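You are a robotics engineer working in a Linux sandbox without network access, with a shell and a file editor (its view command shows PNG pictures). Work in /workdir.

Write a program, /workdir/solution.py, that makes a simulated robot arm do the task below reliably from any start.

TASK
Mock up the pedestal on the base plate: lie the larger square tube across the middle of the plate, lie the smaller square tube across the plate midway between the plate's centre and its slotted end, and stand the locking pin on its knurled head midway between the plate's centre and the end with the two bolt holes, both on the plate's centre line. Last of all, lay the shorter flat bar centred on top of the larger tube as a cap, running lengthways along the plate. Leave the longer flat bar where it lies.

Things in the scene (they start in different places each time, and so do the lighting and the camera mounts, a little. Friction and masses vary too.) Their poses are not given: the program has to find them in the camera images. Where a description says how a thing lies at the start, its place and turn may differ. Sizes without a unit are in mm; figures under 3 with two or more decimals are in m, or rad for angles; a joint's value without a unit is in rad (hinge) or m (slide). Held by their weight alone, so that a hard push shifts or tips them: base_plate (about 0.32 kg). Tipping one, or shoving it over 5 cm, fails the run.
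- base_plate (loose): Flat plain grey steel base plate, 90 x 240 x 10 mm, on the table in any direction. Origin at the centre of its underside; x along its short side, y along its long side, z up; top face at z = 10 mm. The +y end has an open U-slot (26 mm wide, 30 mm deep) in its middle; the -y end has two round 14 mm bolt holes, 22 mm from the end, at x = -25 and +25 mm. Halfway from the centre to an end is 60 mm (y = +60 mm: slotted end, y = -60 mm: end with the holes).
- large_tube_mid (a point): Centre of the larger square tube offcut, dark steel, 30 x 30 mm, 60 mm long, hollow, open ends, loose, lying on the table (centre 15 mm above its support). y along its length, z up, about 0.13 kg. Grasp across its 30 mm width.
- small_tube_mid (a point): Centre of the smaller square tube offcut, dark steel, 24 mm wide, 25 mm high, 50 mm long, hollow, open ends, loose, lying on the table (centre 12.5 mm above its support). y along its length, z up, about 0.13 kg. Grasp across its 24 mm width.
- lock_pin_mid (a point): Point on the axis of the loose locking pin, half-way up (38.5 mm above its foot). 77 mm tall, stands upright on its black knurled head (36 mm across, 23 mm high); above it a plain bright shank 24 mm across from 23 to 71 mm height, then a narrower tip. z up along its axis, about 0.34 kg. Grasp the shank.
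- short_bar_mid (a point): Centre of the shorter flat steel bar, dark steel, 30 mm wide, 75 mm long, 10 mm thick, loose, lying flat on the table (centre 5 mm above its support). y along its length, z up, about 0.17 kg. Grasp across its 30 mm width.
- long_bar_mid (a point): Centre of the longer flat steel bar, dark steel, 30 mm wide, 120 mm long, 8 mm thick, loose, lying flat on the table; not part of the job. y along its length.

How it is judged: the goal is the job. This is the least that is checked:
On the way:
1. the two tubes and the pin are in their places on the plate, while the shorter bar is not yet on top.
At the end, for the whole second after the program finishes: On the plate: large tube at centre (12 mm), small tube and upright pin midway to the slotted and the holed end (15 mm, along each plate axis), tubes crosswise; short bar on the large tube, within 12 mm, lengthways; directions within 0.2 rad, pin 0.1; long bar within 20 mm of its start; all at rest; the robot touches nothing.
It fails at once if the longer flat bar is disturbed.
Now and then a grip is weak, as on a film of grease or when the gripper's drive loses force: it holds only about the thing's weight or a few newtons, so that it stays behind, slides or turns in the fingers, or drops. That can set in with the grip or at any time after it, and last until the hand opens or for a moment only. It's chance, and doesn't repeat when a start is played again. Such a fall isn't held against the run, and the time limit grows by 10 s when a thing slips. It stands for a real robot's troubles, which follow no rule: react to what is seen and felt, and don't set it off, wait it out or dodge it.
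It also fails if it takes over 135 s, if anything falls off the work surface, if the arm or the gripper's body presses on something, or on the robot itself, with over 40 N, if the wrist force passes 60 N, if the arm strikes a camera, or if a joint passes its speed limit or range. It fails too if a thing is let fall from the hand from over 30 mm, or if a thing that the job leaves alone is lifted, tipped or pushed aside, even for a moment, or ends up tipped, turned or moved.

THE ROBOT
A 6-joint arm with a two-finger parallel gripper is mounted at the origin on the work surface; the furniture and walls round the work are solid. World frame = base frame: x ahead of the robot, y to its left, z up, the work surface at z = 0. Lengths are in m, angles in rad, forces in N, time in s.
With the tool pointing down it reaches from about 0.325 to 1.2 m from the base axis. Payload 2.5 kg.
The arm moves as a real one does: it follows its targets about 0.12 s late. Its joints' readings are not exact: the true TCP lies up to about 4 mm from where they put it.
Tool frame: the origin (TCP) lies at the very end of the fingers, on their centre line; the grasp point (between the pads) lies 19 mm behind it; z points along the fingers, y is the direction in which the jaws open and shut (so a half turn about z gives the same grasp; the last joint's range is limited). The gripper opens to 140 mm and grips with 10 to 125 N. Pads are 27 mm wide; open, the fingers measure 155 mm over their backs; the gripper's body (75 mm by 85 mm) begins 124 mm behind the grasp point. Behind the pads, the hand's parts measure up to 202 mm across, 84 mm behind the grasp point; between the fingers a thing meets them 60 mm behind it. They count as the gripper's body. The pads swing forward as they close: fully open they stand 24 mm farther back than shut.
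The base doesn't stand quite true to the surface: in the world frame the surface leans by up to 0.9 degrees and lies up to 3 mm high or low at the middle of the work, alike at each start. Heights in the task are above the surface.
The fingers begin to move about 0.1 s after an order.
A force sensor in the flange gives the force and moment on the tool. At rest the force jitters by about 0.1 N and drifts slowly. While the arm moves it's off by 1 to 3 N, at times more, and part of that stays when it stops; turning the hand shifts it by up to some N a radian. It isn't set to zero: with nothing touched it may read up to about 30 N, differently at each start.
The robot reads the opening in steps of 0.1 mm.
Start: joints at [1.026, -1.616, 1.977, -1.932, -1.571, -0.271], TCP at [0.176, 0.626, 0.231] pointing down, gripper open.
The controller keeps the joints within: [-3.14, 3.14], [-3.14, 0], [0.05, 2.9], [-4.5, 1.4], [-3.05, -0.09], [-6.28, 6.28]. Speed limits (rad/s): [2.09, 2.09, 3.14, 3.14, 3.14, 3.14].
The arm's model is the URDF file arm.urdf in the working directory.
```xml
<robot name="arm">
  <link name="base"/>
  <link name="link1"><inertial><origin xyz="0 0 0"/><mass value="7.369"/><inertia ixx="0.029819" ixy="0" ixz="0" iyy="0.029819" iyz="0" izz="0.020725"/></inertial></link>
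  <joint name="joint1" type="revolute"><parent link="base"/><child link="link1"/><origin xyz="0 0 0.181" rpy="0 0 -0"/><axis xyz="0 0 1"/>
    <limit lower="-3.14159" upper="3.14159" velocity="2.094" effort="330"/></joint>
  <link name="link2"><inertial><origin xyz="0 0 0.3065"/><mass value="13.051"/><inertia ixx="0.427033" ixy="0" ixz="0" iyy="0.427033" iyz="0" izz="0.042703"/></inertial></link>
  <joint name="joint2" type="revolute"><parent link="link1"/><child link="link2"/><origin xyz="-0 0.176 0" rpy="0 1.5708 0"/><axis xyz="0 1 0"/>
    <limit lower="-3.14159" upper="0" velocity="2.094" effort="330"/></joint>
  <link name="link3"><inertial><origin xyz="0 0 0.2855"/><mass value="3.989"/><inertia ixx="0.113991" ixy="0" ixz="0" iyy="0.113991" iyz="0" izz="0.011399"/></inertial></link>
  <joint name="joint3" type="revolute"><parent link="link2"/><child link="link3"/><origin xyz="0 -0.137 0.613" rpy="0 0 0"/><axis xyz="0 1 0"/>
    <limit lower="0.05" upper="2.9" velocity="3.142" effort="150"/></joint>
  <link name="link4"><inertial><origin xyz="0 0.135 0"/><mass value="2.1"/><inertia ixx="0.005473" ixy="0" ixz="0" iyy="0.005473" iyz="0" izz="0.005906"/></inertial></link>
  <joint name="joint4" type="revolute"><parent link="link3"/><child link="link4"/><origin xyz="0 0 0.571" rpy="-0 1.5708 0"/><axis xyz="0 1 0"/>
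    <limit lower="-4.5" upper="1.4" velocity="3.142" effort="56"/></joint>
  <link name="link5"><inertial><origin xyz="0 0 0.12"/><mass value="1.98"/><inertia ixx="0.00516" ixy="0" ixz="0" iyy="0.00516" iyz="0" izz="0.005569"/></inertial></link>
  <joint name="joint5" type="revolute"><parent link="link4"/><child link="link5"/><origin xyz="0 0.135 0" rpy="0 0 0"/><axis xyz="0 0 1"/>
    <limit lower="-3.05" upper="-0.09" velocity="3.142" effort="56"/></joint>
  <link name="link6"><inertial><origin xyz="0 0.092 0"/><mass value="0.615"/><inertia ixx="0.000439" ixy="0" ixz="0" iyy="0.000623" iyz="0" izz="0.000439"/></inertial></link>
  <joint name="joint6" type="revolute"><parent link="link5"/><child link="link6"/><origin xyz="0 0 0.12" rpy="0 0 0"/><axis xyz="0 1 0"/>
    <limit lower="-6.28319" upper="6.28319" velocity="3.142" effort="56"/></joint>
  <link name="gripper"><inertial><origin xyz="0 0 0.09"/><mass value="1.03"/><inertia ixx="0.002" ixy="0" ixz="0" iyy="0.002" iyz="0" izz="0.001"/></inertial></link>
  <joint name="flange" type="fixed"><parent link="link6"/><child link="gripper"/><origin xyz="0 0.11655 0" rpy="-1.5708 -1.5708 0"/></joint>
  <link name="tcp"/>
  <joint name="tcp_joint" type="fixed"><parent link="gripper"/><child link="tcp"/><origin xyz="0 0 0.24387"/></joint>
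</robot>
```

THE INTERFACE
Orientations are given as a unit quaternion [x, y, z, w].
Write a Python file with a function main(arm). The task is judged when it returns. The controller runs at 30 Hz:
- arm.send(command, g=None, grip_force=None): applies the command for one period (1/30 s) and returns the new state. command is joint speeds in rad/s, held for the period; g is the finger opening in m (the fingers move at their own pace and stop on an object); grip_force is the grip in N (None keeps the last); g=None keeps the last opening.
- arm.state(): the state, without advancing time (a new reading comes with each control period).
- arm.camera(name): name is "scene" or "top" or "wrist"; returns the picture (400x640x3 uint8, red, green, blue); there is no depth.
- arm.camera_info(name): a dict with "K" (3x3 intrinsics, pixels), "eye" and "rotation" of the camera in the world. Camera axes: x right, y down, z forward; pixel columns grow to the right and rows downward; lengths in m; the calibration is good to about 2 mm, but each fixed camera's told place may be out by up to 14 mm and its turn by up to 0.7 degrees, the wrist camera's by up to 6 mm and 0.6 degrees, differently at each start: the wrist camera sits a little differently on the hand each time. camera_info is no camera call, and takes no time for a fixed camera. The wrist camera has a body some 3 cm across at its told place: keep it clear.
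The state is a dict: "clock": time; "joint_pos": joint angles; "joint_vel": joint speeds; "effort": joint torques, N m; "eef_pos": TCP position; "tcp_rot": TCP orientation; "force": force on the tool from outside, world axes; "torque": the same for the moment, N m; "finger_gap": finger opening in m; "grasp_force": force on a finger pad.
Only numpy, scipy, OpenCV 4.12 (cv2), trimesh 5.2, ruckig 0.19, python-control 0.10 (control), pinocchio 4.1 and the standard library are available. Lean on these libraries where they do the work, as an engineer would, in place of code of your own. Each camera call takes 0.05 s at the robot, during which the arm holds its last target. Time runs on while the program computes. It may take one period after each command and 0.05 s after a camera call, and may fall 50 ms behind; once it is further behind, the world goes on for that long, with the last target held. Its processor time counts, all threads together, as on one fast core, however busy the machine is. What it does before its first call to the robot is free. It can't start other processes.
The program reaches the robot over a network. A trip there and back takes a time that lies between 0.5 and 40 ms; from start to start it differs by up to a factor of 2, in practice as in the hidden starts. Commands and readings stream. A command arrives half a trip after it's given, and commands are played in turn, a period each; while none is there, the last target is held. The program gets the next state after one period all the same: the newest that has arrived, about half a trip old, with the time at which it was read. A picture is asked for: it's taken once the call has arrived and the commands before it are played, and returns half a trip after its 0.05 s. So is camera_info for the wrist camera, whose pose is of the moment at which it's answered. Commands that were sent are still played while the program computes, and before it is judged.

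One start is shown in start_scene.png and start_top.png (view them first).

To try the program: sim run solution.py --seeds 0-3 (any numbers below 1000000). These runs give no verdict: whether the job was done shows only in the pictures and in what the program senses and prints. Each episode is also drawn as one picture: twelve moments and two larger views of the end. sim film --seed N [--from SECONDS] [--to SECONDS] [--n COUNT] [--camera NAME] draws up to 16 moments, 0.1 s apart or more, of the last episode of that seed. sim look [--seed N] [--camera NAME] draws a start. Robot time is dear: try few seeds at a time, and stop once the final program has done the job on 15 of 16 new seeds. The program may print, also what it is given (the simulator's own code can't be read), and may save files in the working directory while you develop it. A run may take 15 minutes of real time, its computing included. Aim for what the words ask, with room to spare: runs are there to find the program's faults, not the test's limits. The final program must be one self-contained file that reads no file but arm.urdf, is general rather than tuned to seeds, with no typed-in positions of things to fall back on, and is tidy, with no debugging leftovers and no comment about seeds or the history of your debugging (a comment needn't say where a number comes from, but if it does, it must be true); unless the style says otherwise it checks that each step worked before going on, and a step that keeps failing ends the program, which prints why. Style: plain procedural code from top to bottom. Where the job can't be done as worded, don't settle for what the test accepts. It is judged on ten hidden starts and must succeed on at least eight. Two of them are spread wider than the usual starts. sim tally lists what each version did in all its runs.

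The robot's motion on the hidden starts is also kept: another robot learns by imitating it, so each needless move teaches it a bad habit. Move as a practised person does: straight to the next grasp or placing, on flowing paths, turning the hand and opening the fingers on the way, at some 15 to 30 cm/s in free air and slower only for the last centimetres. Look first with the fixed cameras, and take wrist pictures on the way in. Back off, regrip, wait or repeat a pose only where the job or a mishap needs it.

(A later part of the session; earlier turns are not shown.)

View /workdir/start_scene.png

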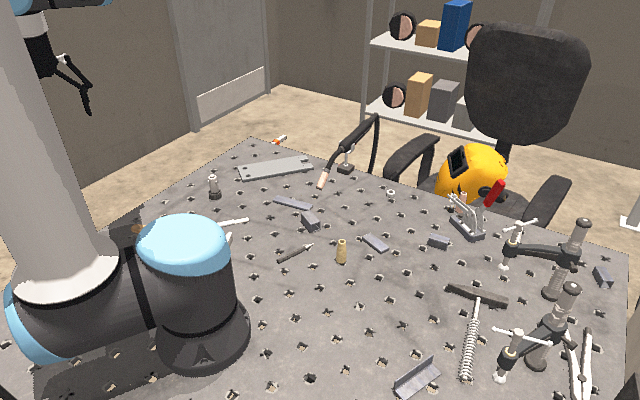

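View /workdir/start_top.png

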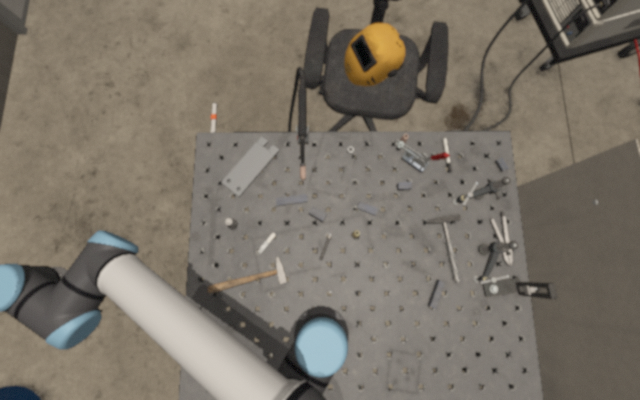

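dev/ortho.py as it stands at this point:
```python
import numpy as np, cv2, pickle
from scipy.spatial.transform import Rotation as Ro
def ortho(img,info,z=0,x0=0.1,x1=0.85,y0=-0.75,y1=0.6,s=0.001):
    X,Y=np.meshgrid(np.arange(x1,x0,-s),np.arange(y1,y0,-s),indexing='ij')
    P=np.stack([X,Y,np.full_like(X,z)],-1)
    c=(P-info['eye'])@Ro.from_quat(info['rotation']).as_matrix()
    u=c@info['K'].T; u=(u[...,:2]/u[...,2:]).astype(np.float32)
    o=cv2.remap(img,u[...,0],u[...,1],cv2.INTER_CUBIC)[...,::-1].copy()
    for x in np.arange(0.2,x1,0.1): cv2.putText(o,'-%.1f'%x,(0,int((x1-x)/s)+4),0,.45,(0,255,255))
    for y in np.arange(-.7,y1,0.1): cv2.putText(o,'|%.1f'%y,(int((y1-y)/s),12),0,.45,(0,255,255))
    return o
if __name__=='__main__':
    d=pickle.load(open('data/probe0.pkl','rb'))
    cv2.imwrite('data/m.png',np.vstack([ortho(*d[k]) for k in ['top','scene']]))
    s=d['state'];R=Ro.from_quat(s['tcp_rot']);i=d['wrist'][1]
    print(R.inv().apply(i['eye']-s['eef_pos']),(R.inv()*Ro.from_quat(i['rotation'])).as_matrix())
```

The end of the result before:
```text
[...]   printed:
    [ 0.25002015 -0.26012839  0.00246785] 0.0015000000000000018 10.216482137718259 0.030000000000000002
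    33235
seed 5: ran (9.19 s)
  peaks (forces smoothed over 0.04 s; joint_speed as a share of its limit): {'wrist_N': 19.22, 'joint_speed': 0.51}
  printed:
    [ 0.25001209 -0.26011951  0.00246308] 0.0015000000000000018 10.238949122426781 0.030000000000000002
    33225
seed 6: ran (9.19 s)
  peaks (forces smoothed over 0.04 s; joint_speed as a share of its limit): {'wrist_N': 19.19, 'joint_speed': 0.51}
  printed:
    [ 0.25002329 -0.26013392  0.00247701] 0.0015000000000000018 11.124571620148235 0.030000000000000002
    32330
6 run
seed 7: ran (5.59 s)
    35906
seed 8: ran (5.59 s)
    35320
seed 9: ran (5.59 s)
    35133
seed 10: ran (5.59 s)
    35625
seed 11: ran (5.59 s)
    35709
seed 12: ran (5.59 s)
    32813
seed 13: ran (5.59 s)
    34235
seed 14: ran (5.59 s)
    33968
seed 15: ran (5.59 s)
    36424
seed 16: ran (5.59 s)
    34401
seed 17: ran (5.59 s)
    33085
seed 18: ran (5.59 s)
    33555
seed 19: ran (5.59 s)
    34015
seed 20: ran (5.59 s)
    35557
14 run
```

```bash
cd /workdir; cat > dev/v1.py <<'E'
import sys;sys.path.insert(0,'dev')
from ortho import *
import glob
P=np.array([[.62,-.1,.0015],[.34,.39,-.0031],[.5,.42,-.0033],[.61,.19,-.0012],[.25,-.26,.0027]])
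A=np.c_[np.ones(5),P[:,0]-.5,P[:,1]];c=np.linalg.lstsq(A,P[:,2])[0];print(c,A@c-P[:,2])
def blue(im):
    f=cv2.GaussianBlur(im.astype(np.float32),(0,0),0.8)+4
    b=np.log(f[...,2])-0.5*np.log(f[...,0])-0.5*np.log(f[...,1])
    return b
rows=[]
fs=sorted(glob.glob('data/sw_*'))
for n,f in enumerate(fs):
    log,sh=pickle.load(open(f,'rb'))
    r=[]
    for k in (2,1):
        kw=dict(z=0.01,x0=.25,x1=.75,y0=-.42,y1=.52,s=.002)
        o=ortho(sh[k][1],sh[k][2],**kw);b=blue(o[...,::-1]);b-=np.median(b)
        r+=[o,cv2.cvtColor(np.clip(b*1000+60,0,255).astype(np.uint8),cv2.COLOR_GRAY2BGR)]
    rows.append(np.hstack(r))
for j in range(3): cv2.imwrite(f'data/m{j}.png',np.vstack(rows[j*7:j*7+7]))
E
python3 dev/v1.py
```

View /workdir/data/m0.png

View /workdir/data/m1.png

```text
[ 0.00049738  0.00054575 -0.00904477] [-3.26552943e-05 -1.74029544e-05 -1.42622725e-06  3.89035600e-05
  1.25809160e-05]
```

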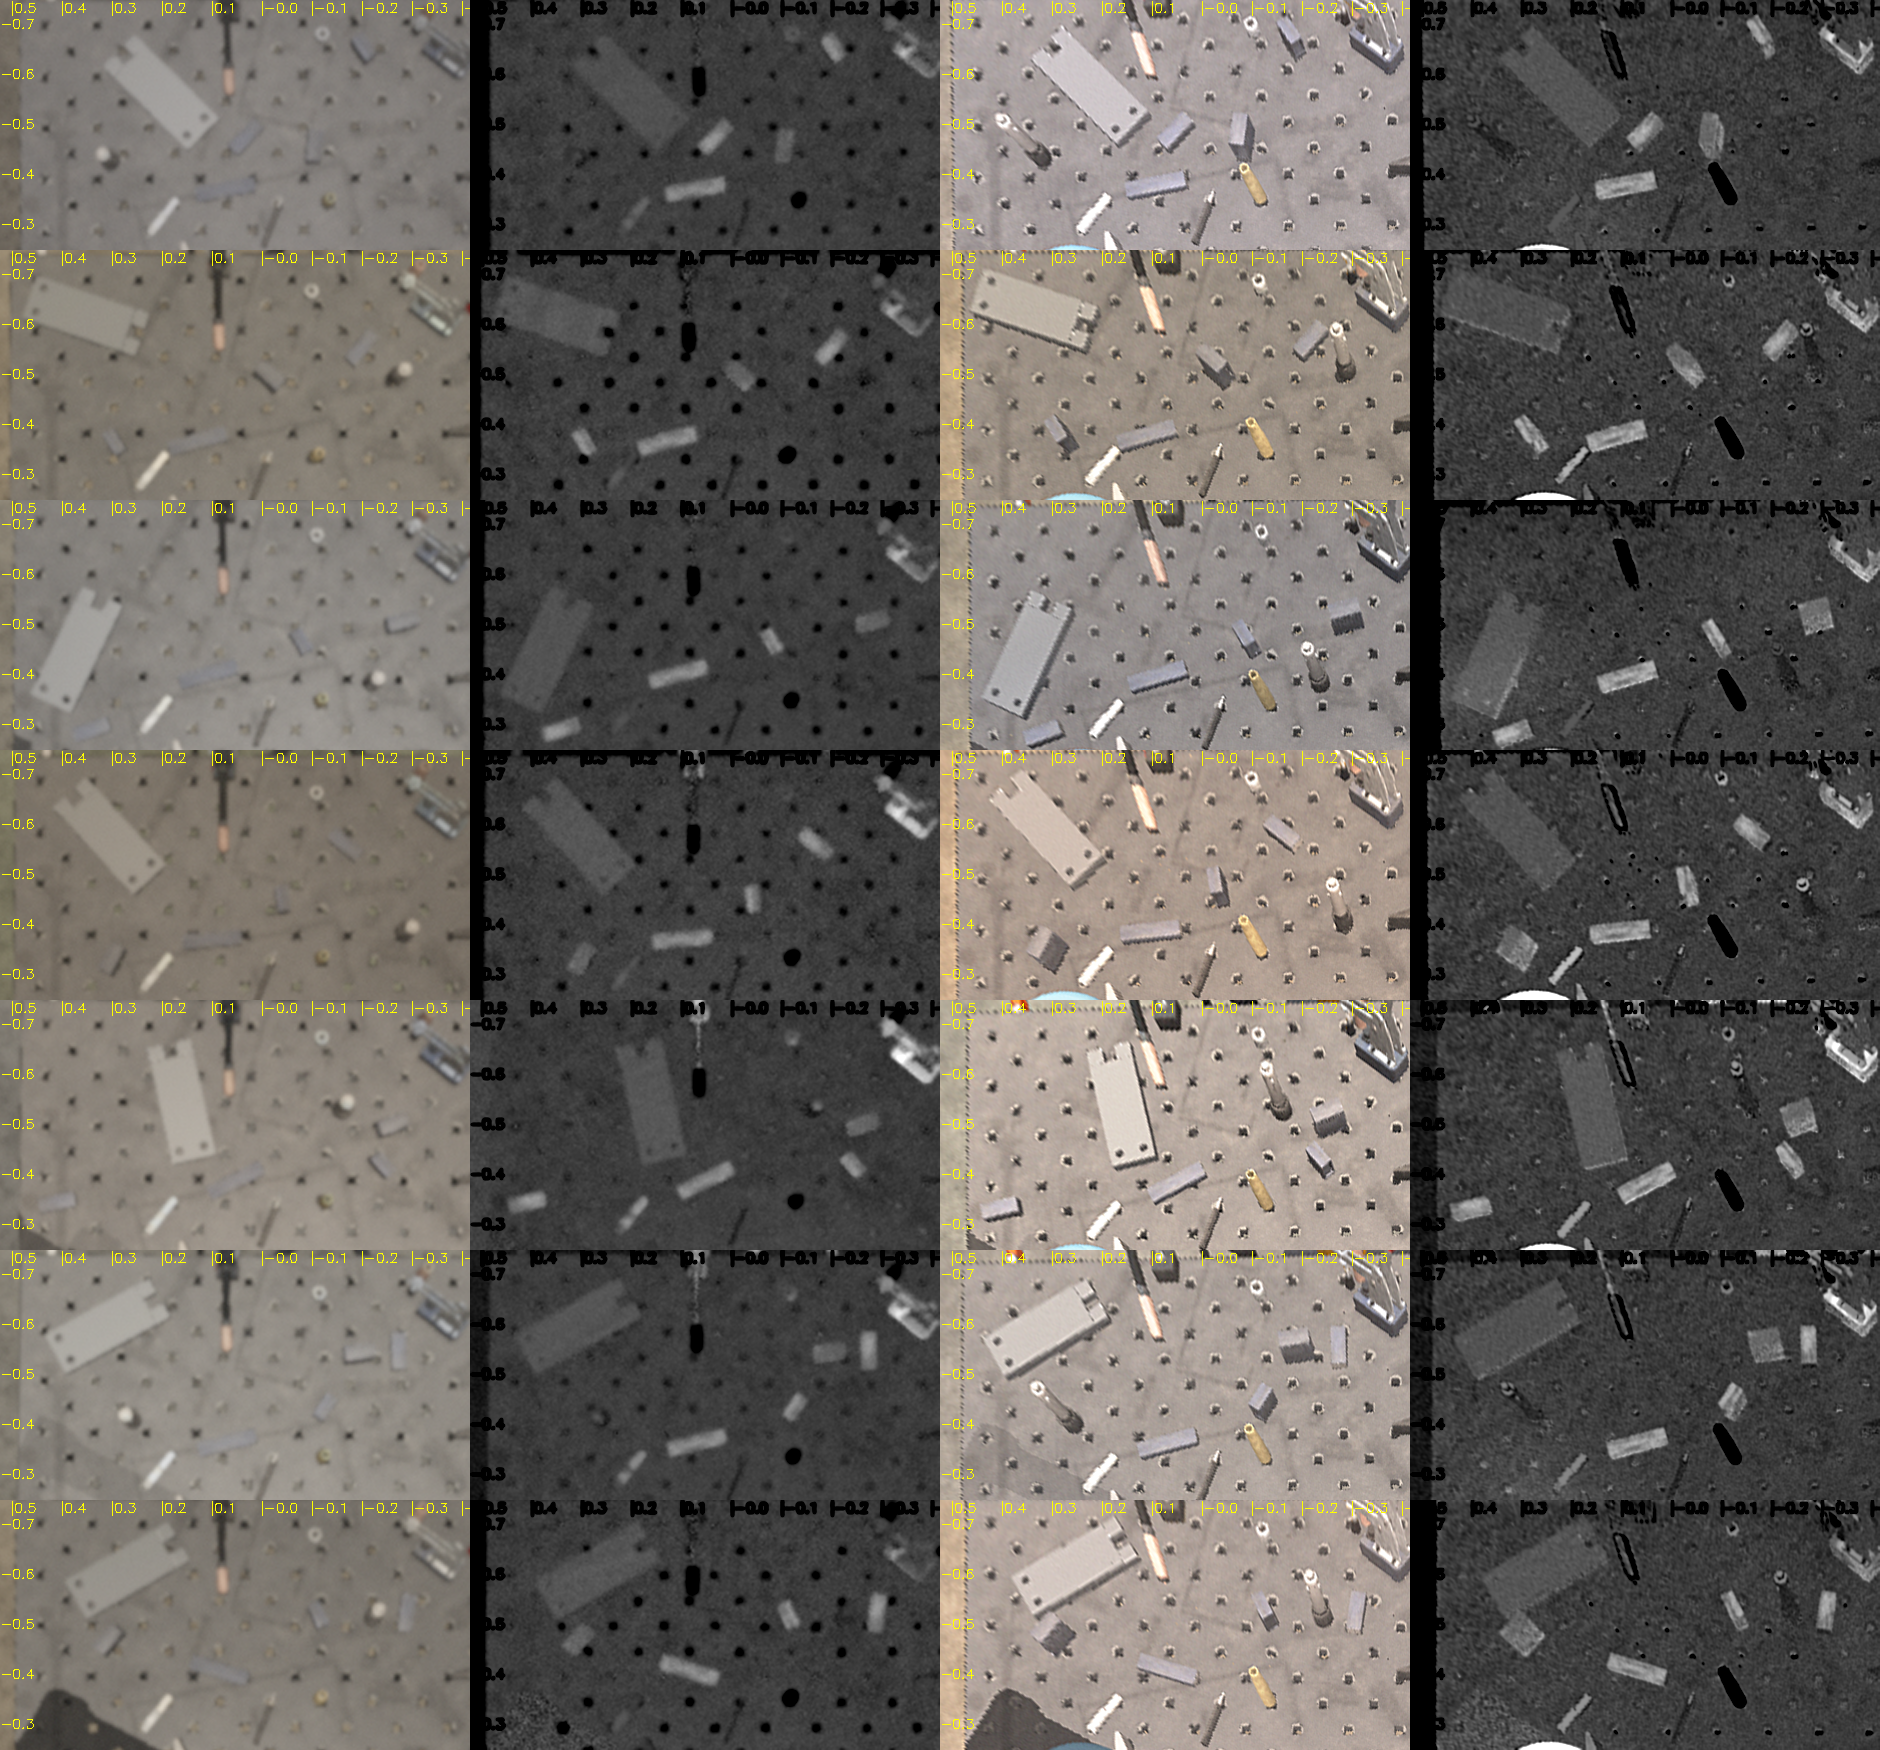

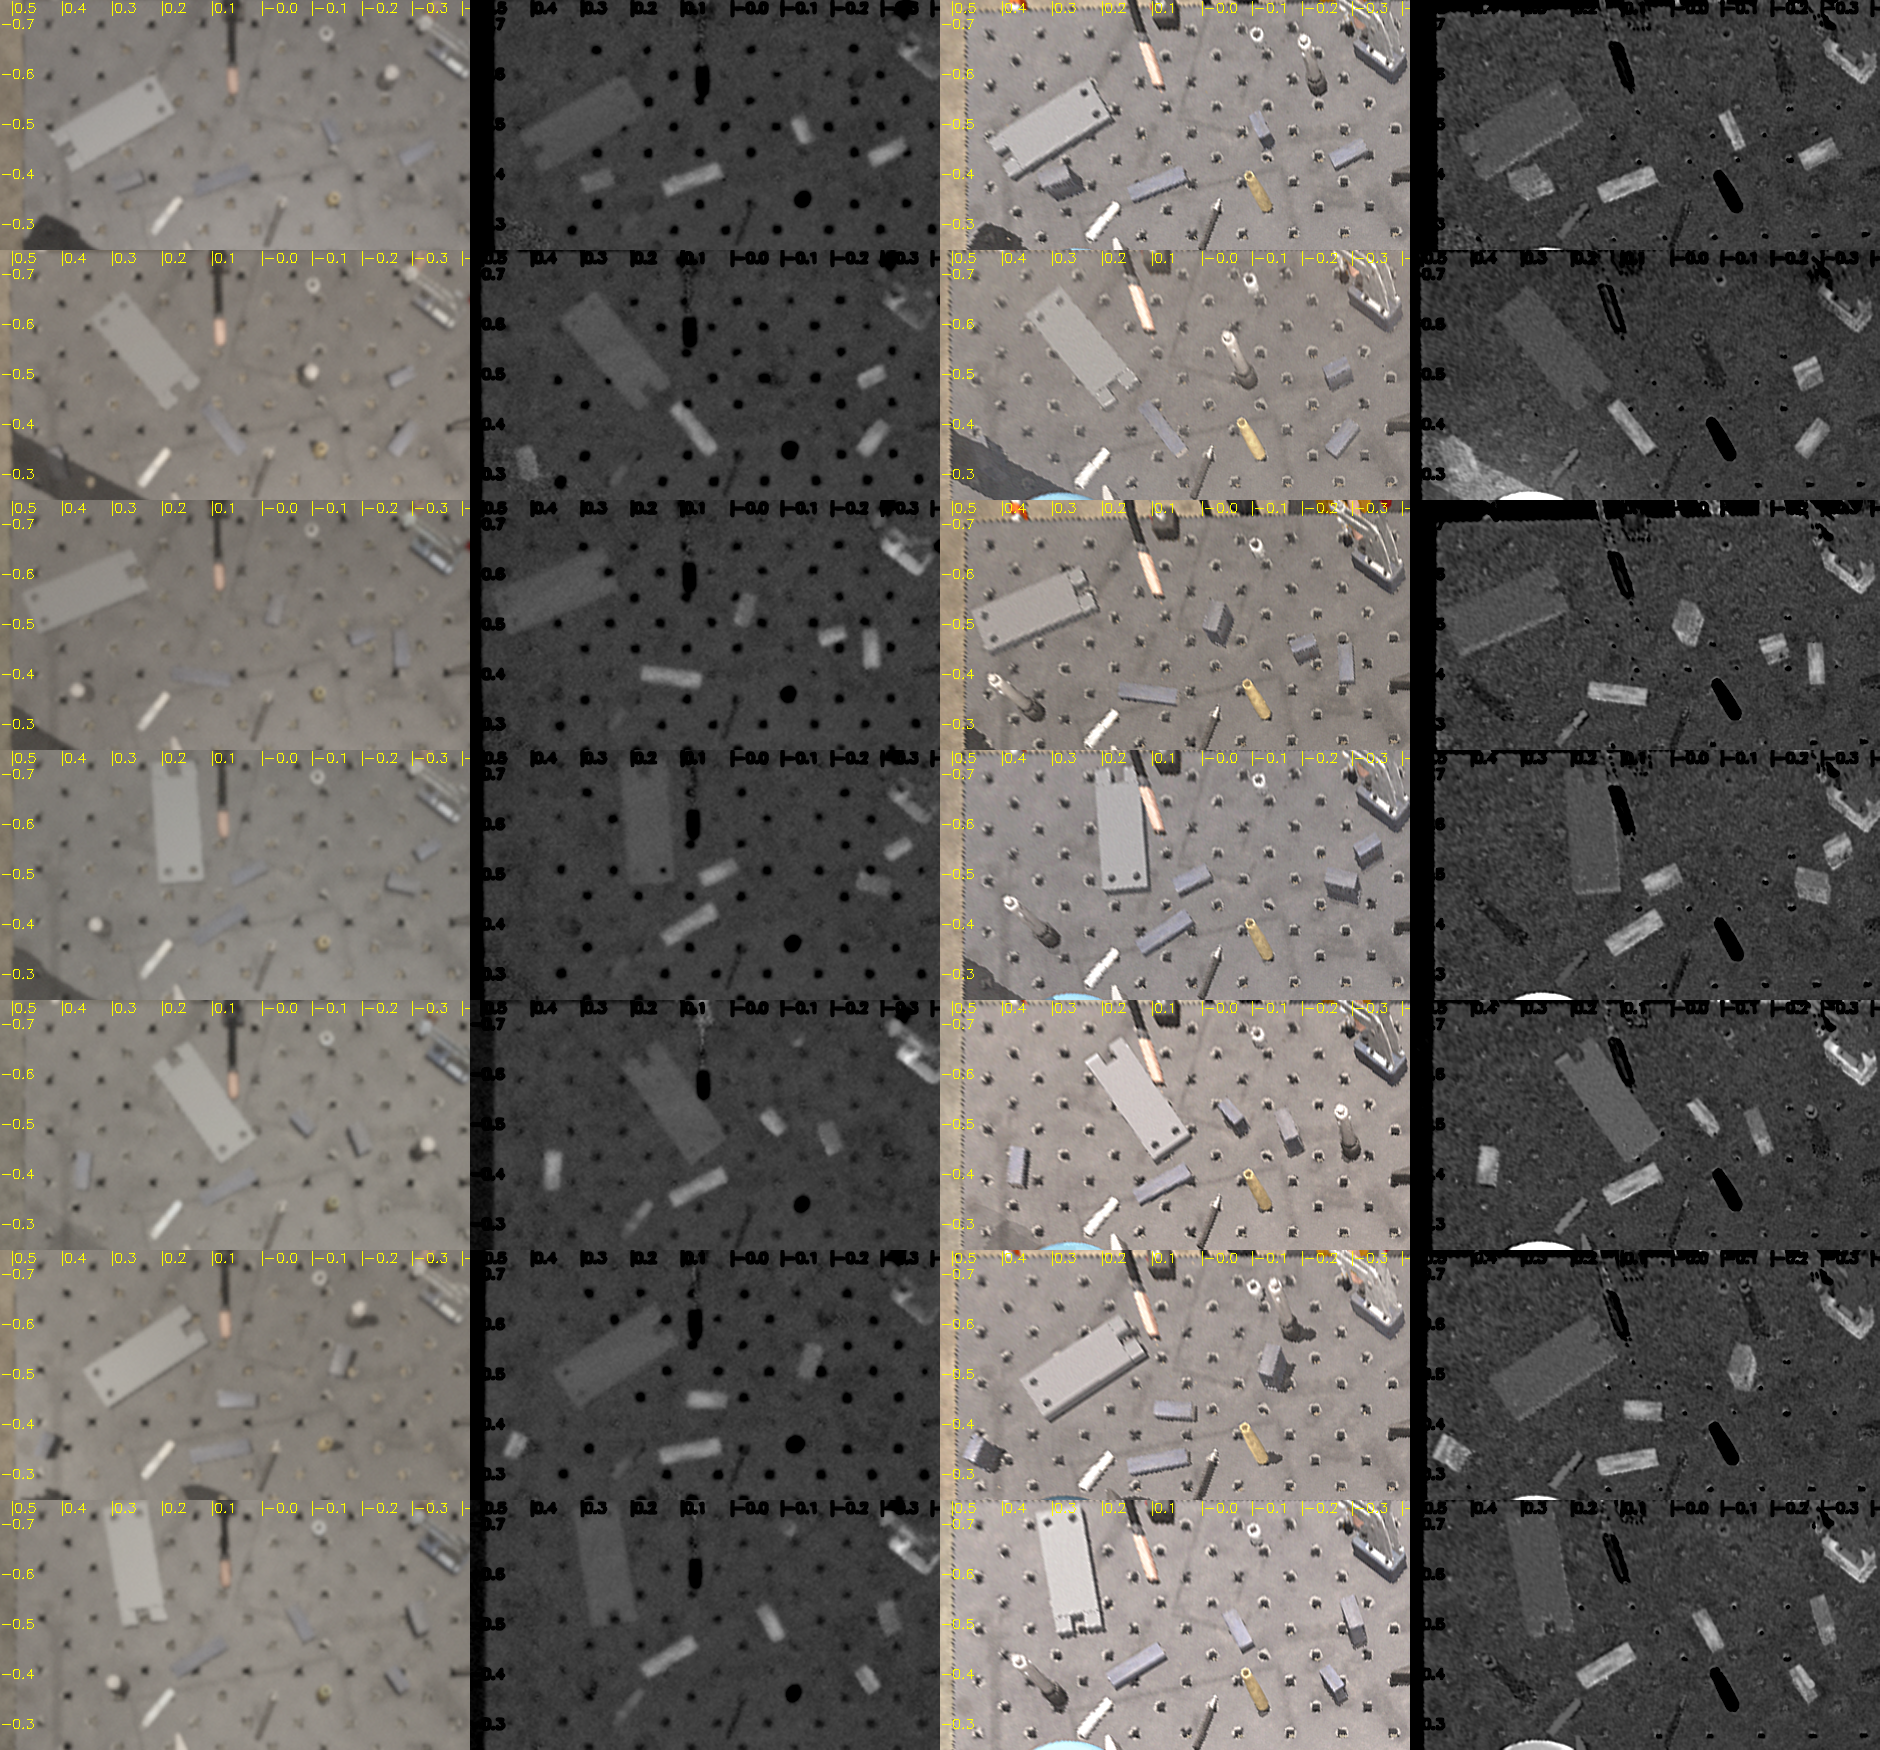

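```bash
cd /workdir; cat > dev/v2.py <<'E'
import sys;sys.path.insert(0,'dev')
from ortho import *
import glob
def blue(im):
    f=cv2.GaussianBlur(im.astype(np.float32),(0,0),0.8)+4
    return np.log(f[...,2])-0.5*np.log(f[...,0])-0.5*np.log(f[...,1])
rows=[]
fs=sorted(glob.glob('data/sw_*'))
for n,f in enumerate(fs):
    log,sh=pickle.load(open(f,'rb'))
    im=sh[6][1];b=blue(im);b-=np.median(b[:250])
    rows.append(np.hstack([im[...,::-1],cv2.cvtColor(np.clip(b*1000+60,0,255).astype(np.uint8),cv2.COLOR_GRAY2BGR),sh[5][1][...,::-1]]))
for j in range(4): cv2.imwrite(f'data/m{j}.png',np.vstack(rows[j*5:j*5+5]))
E
python3 dev/v2.py
```

View /workdir/data/m1.png

View /workdir/data/m2.png

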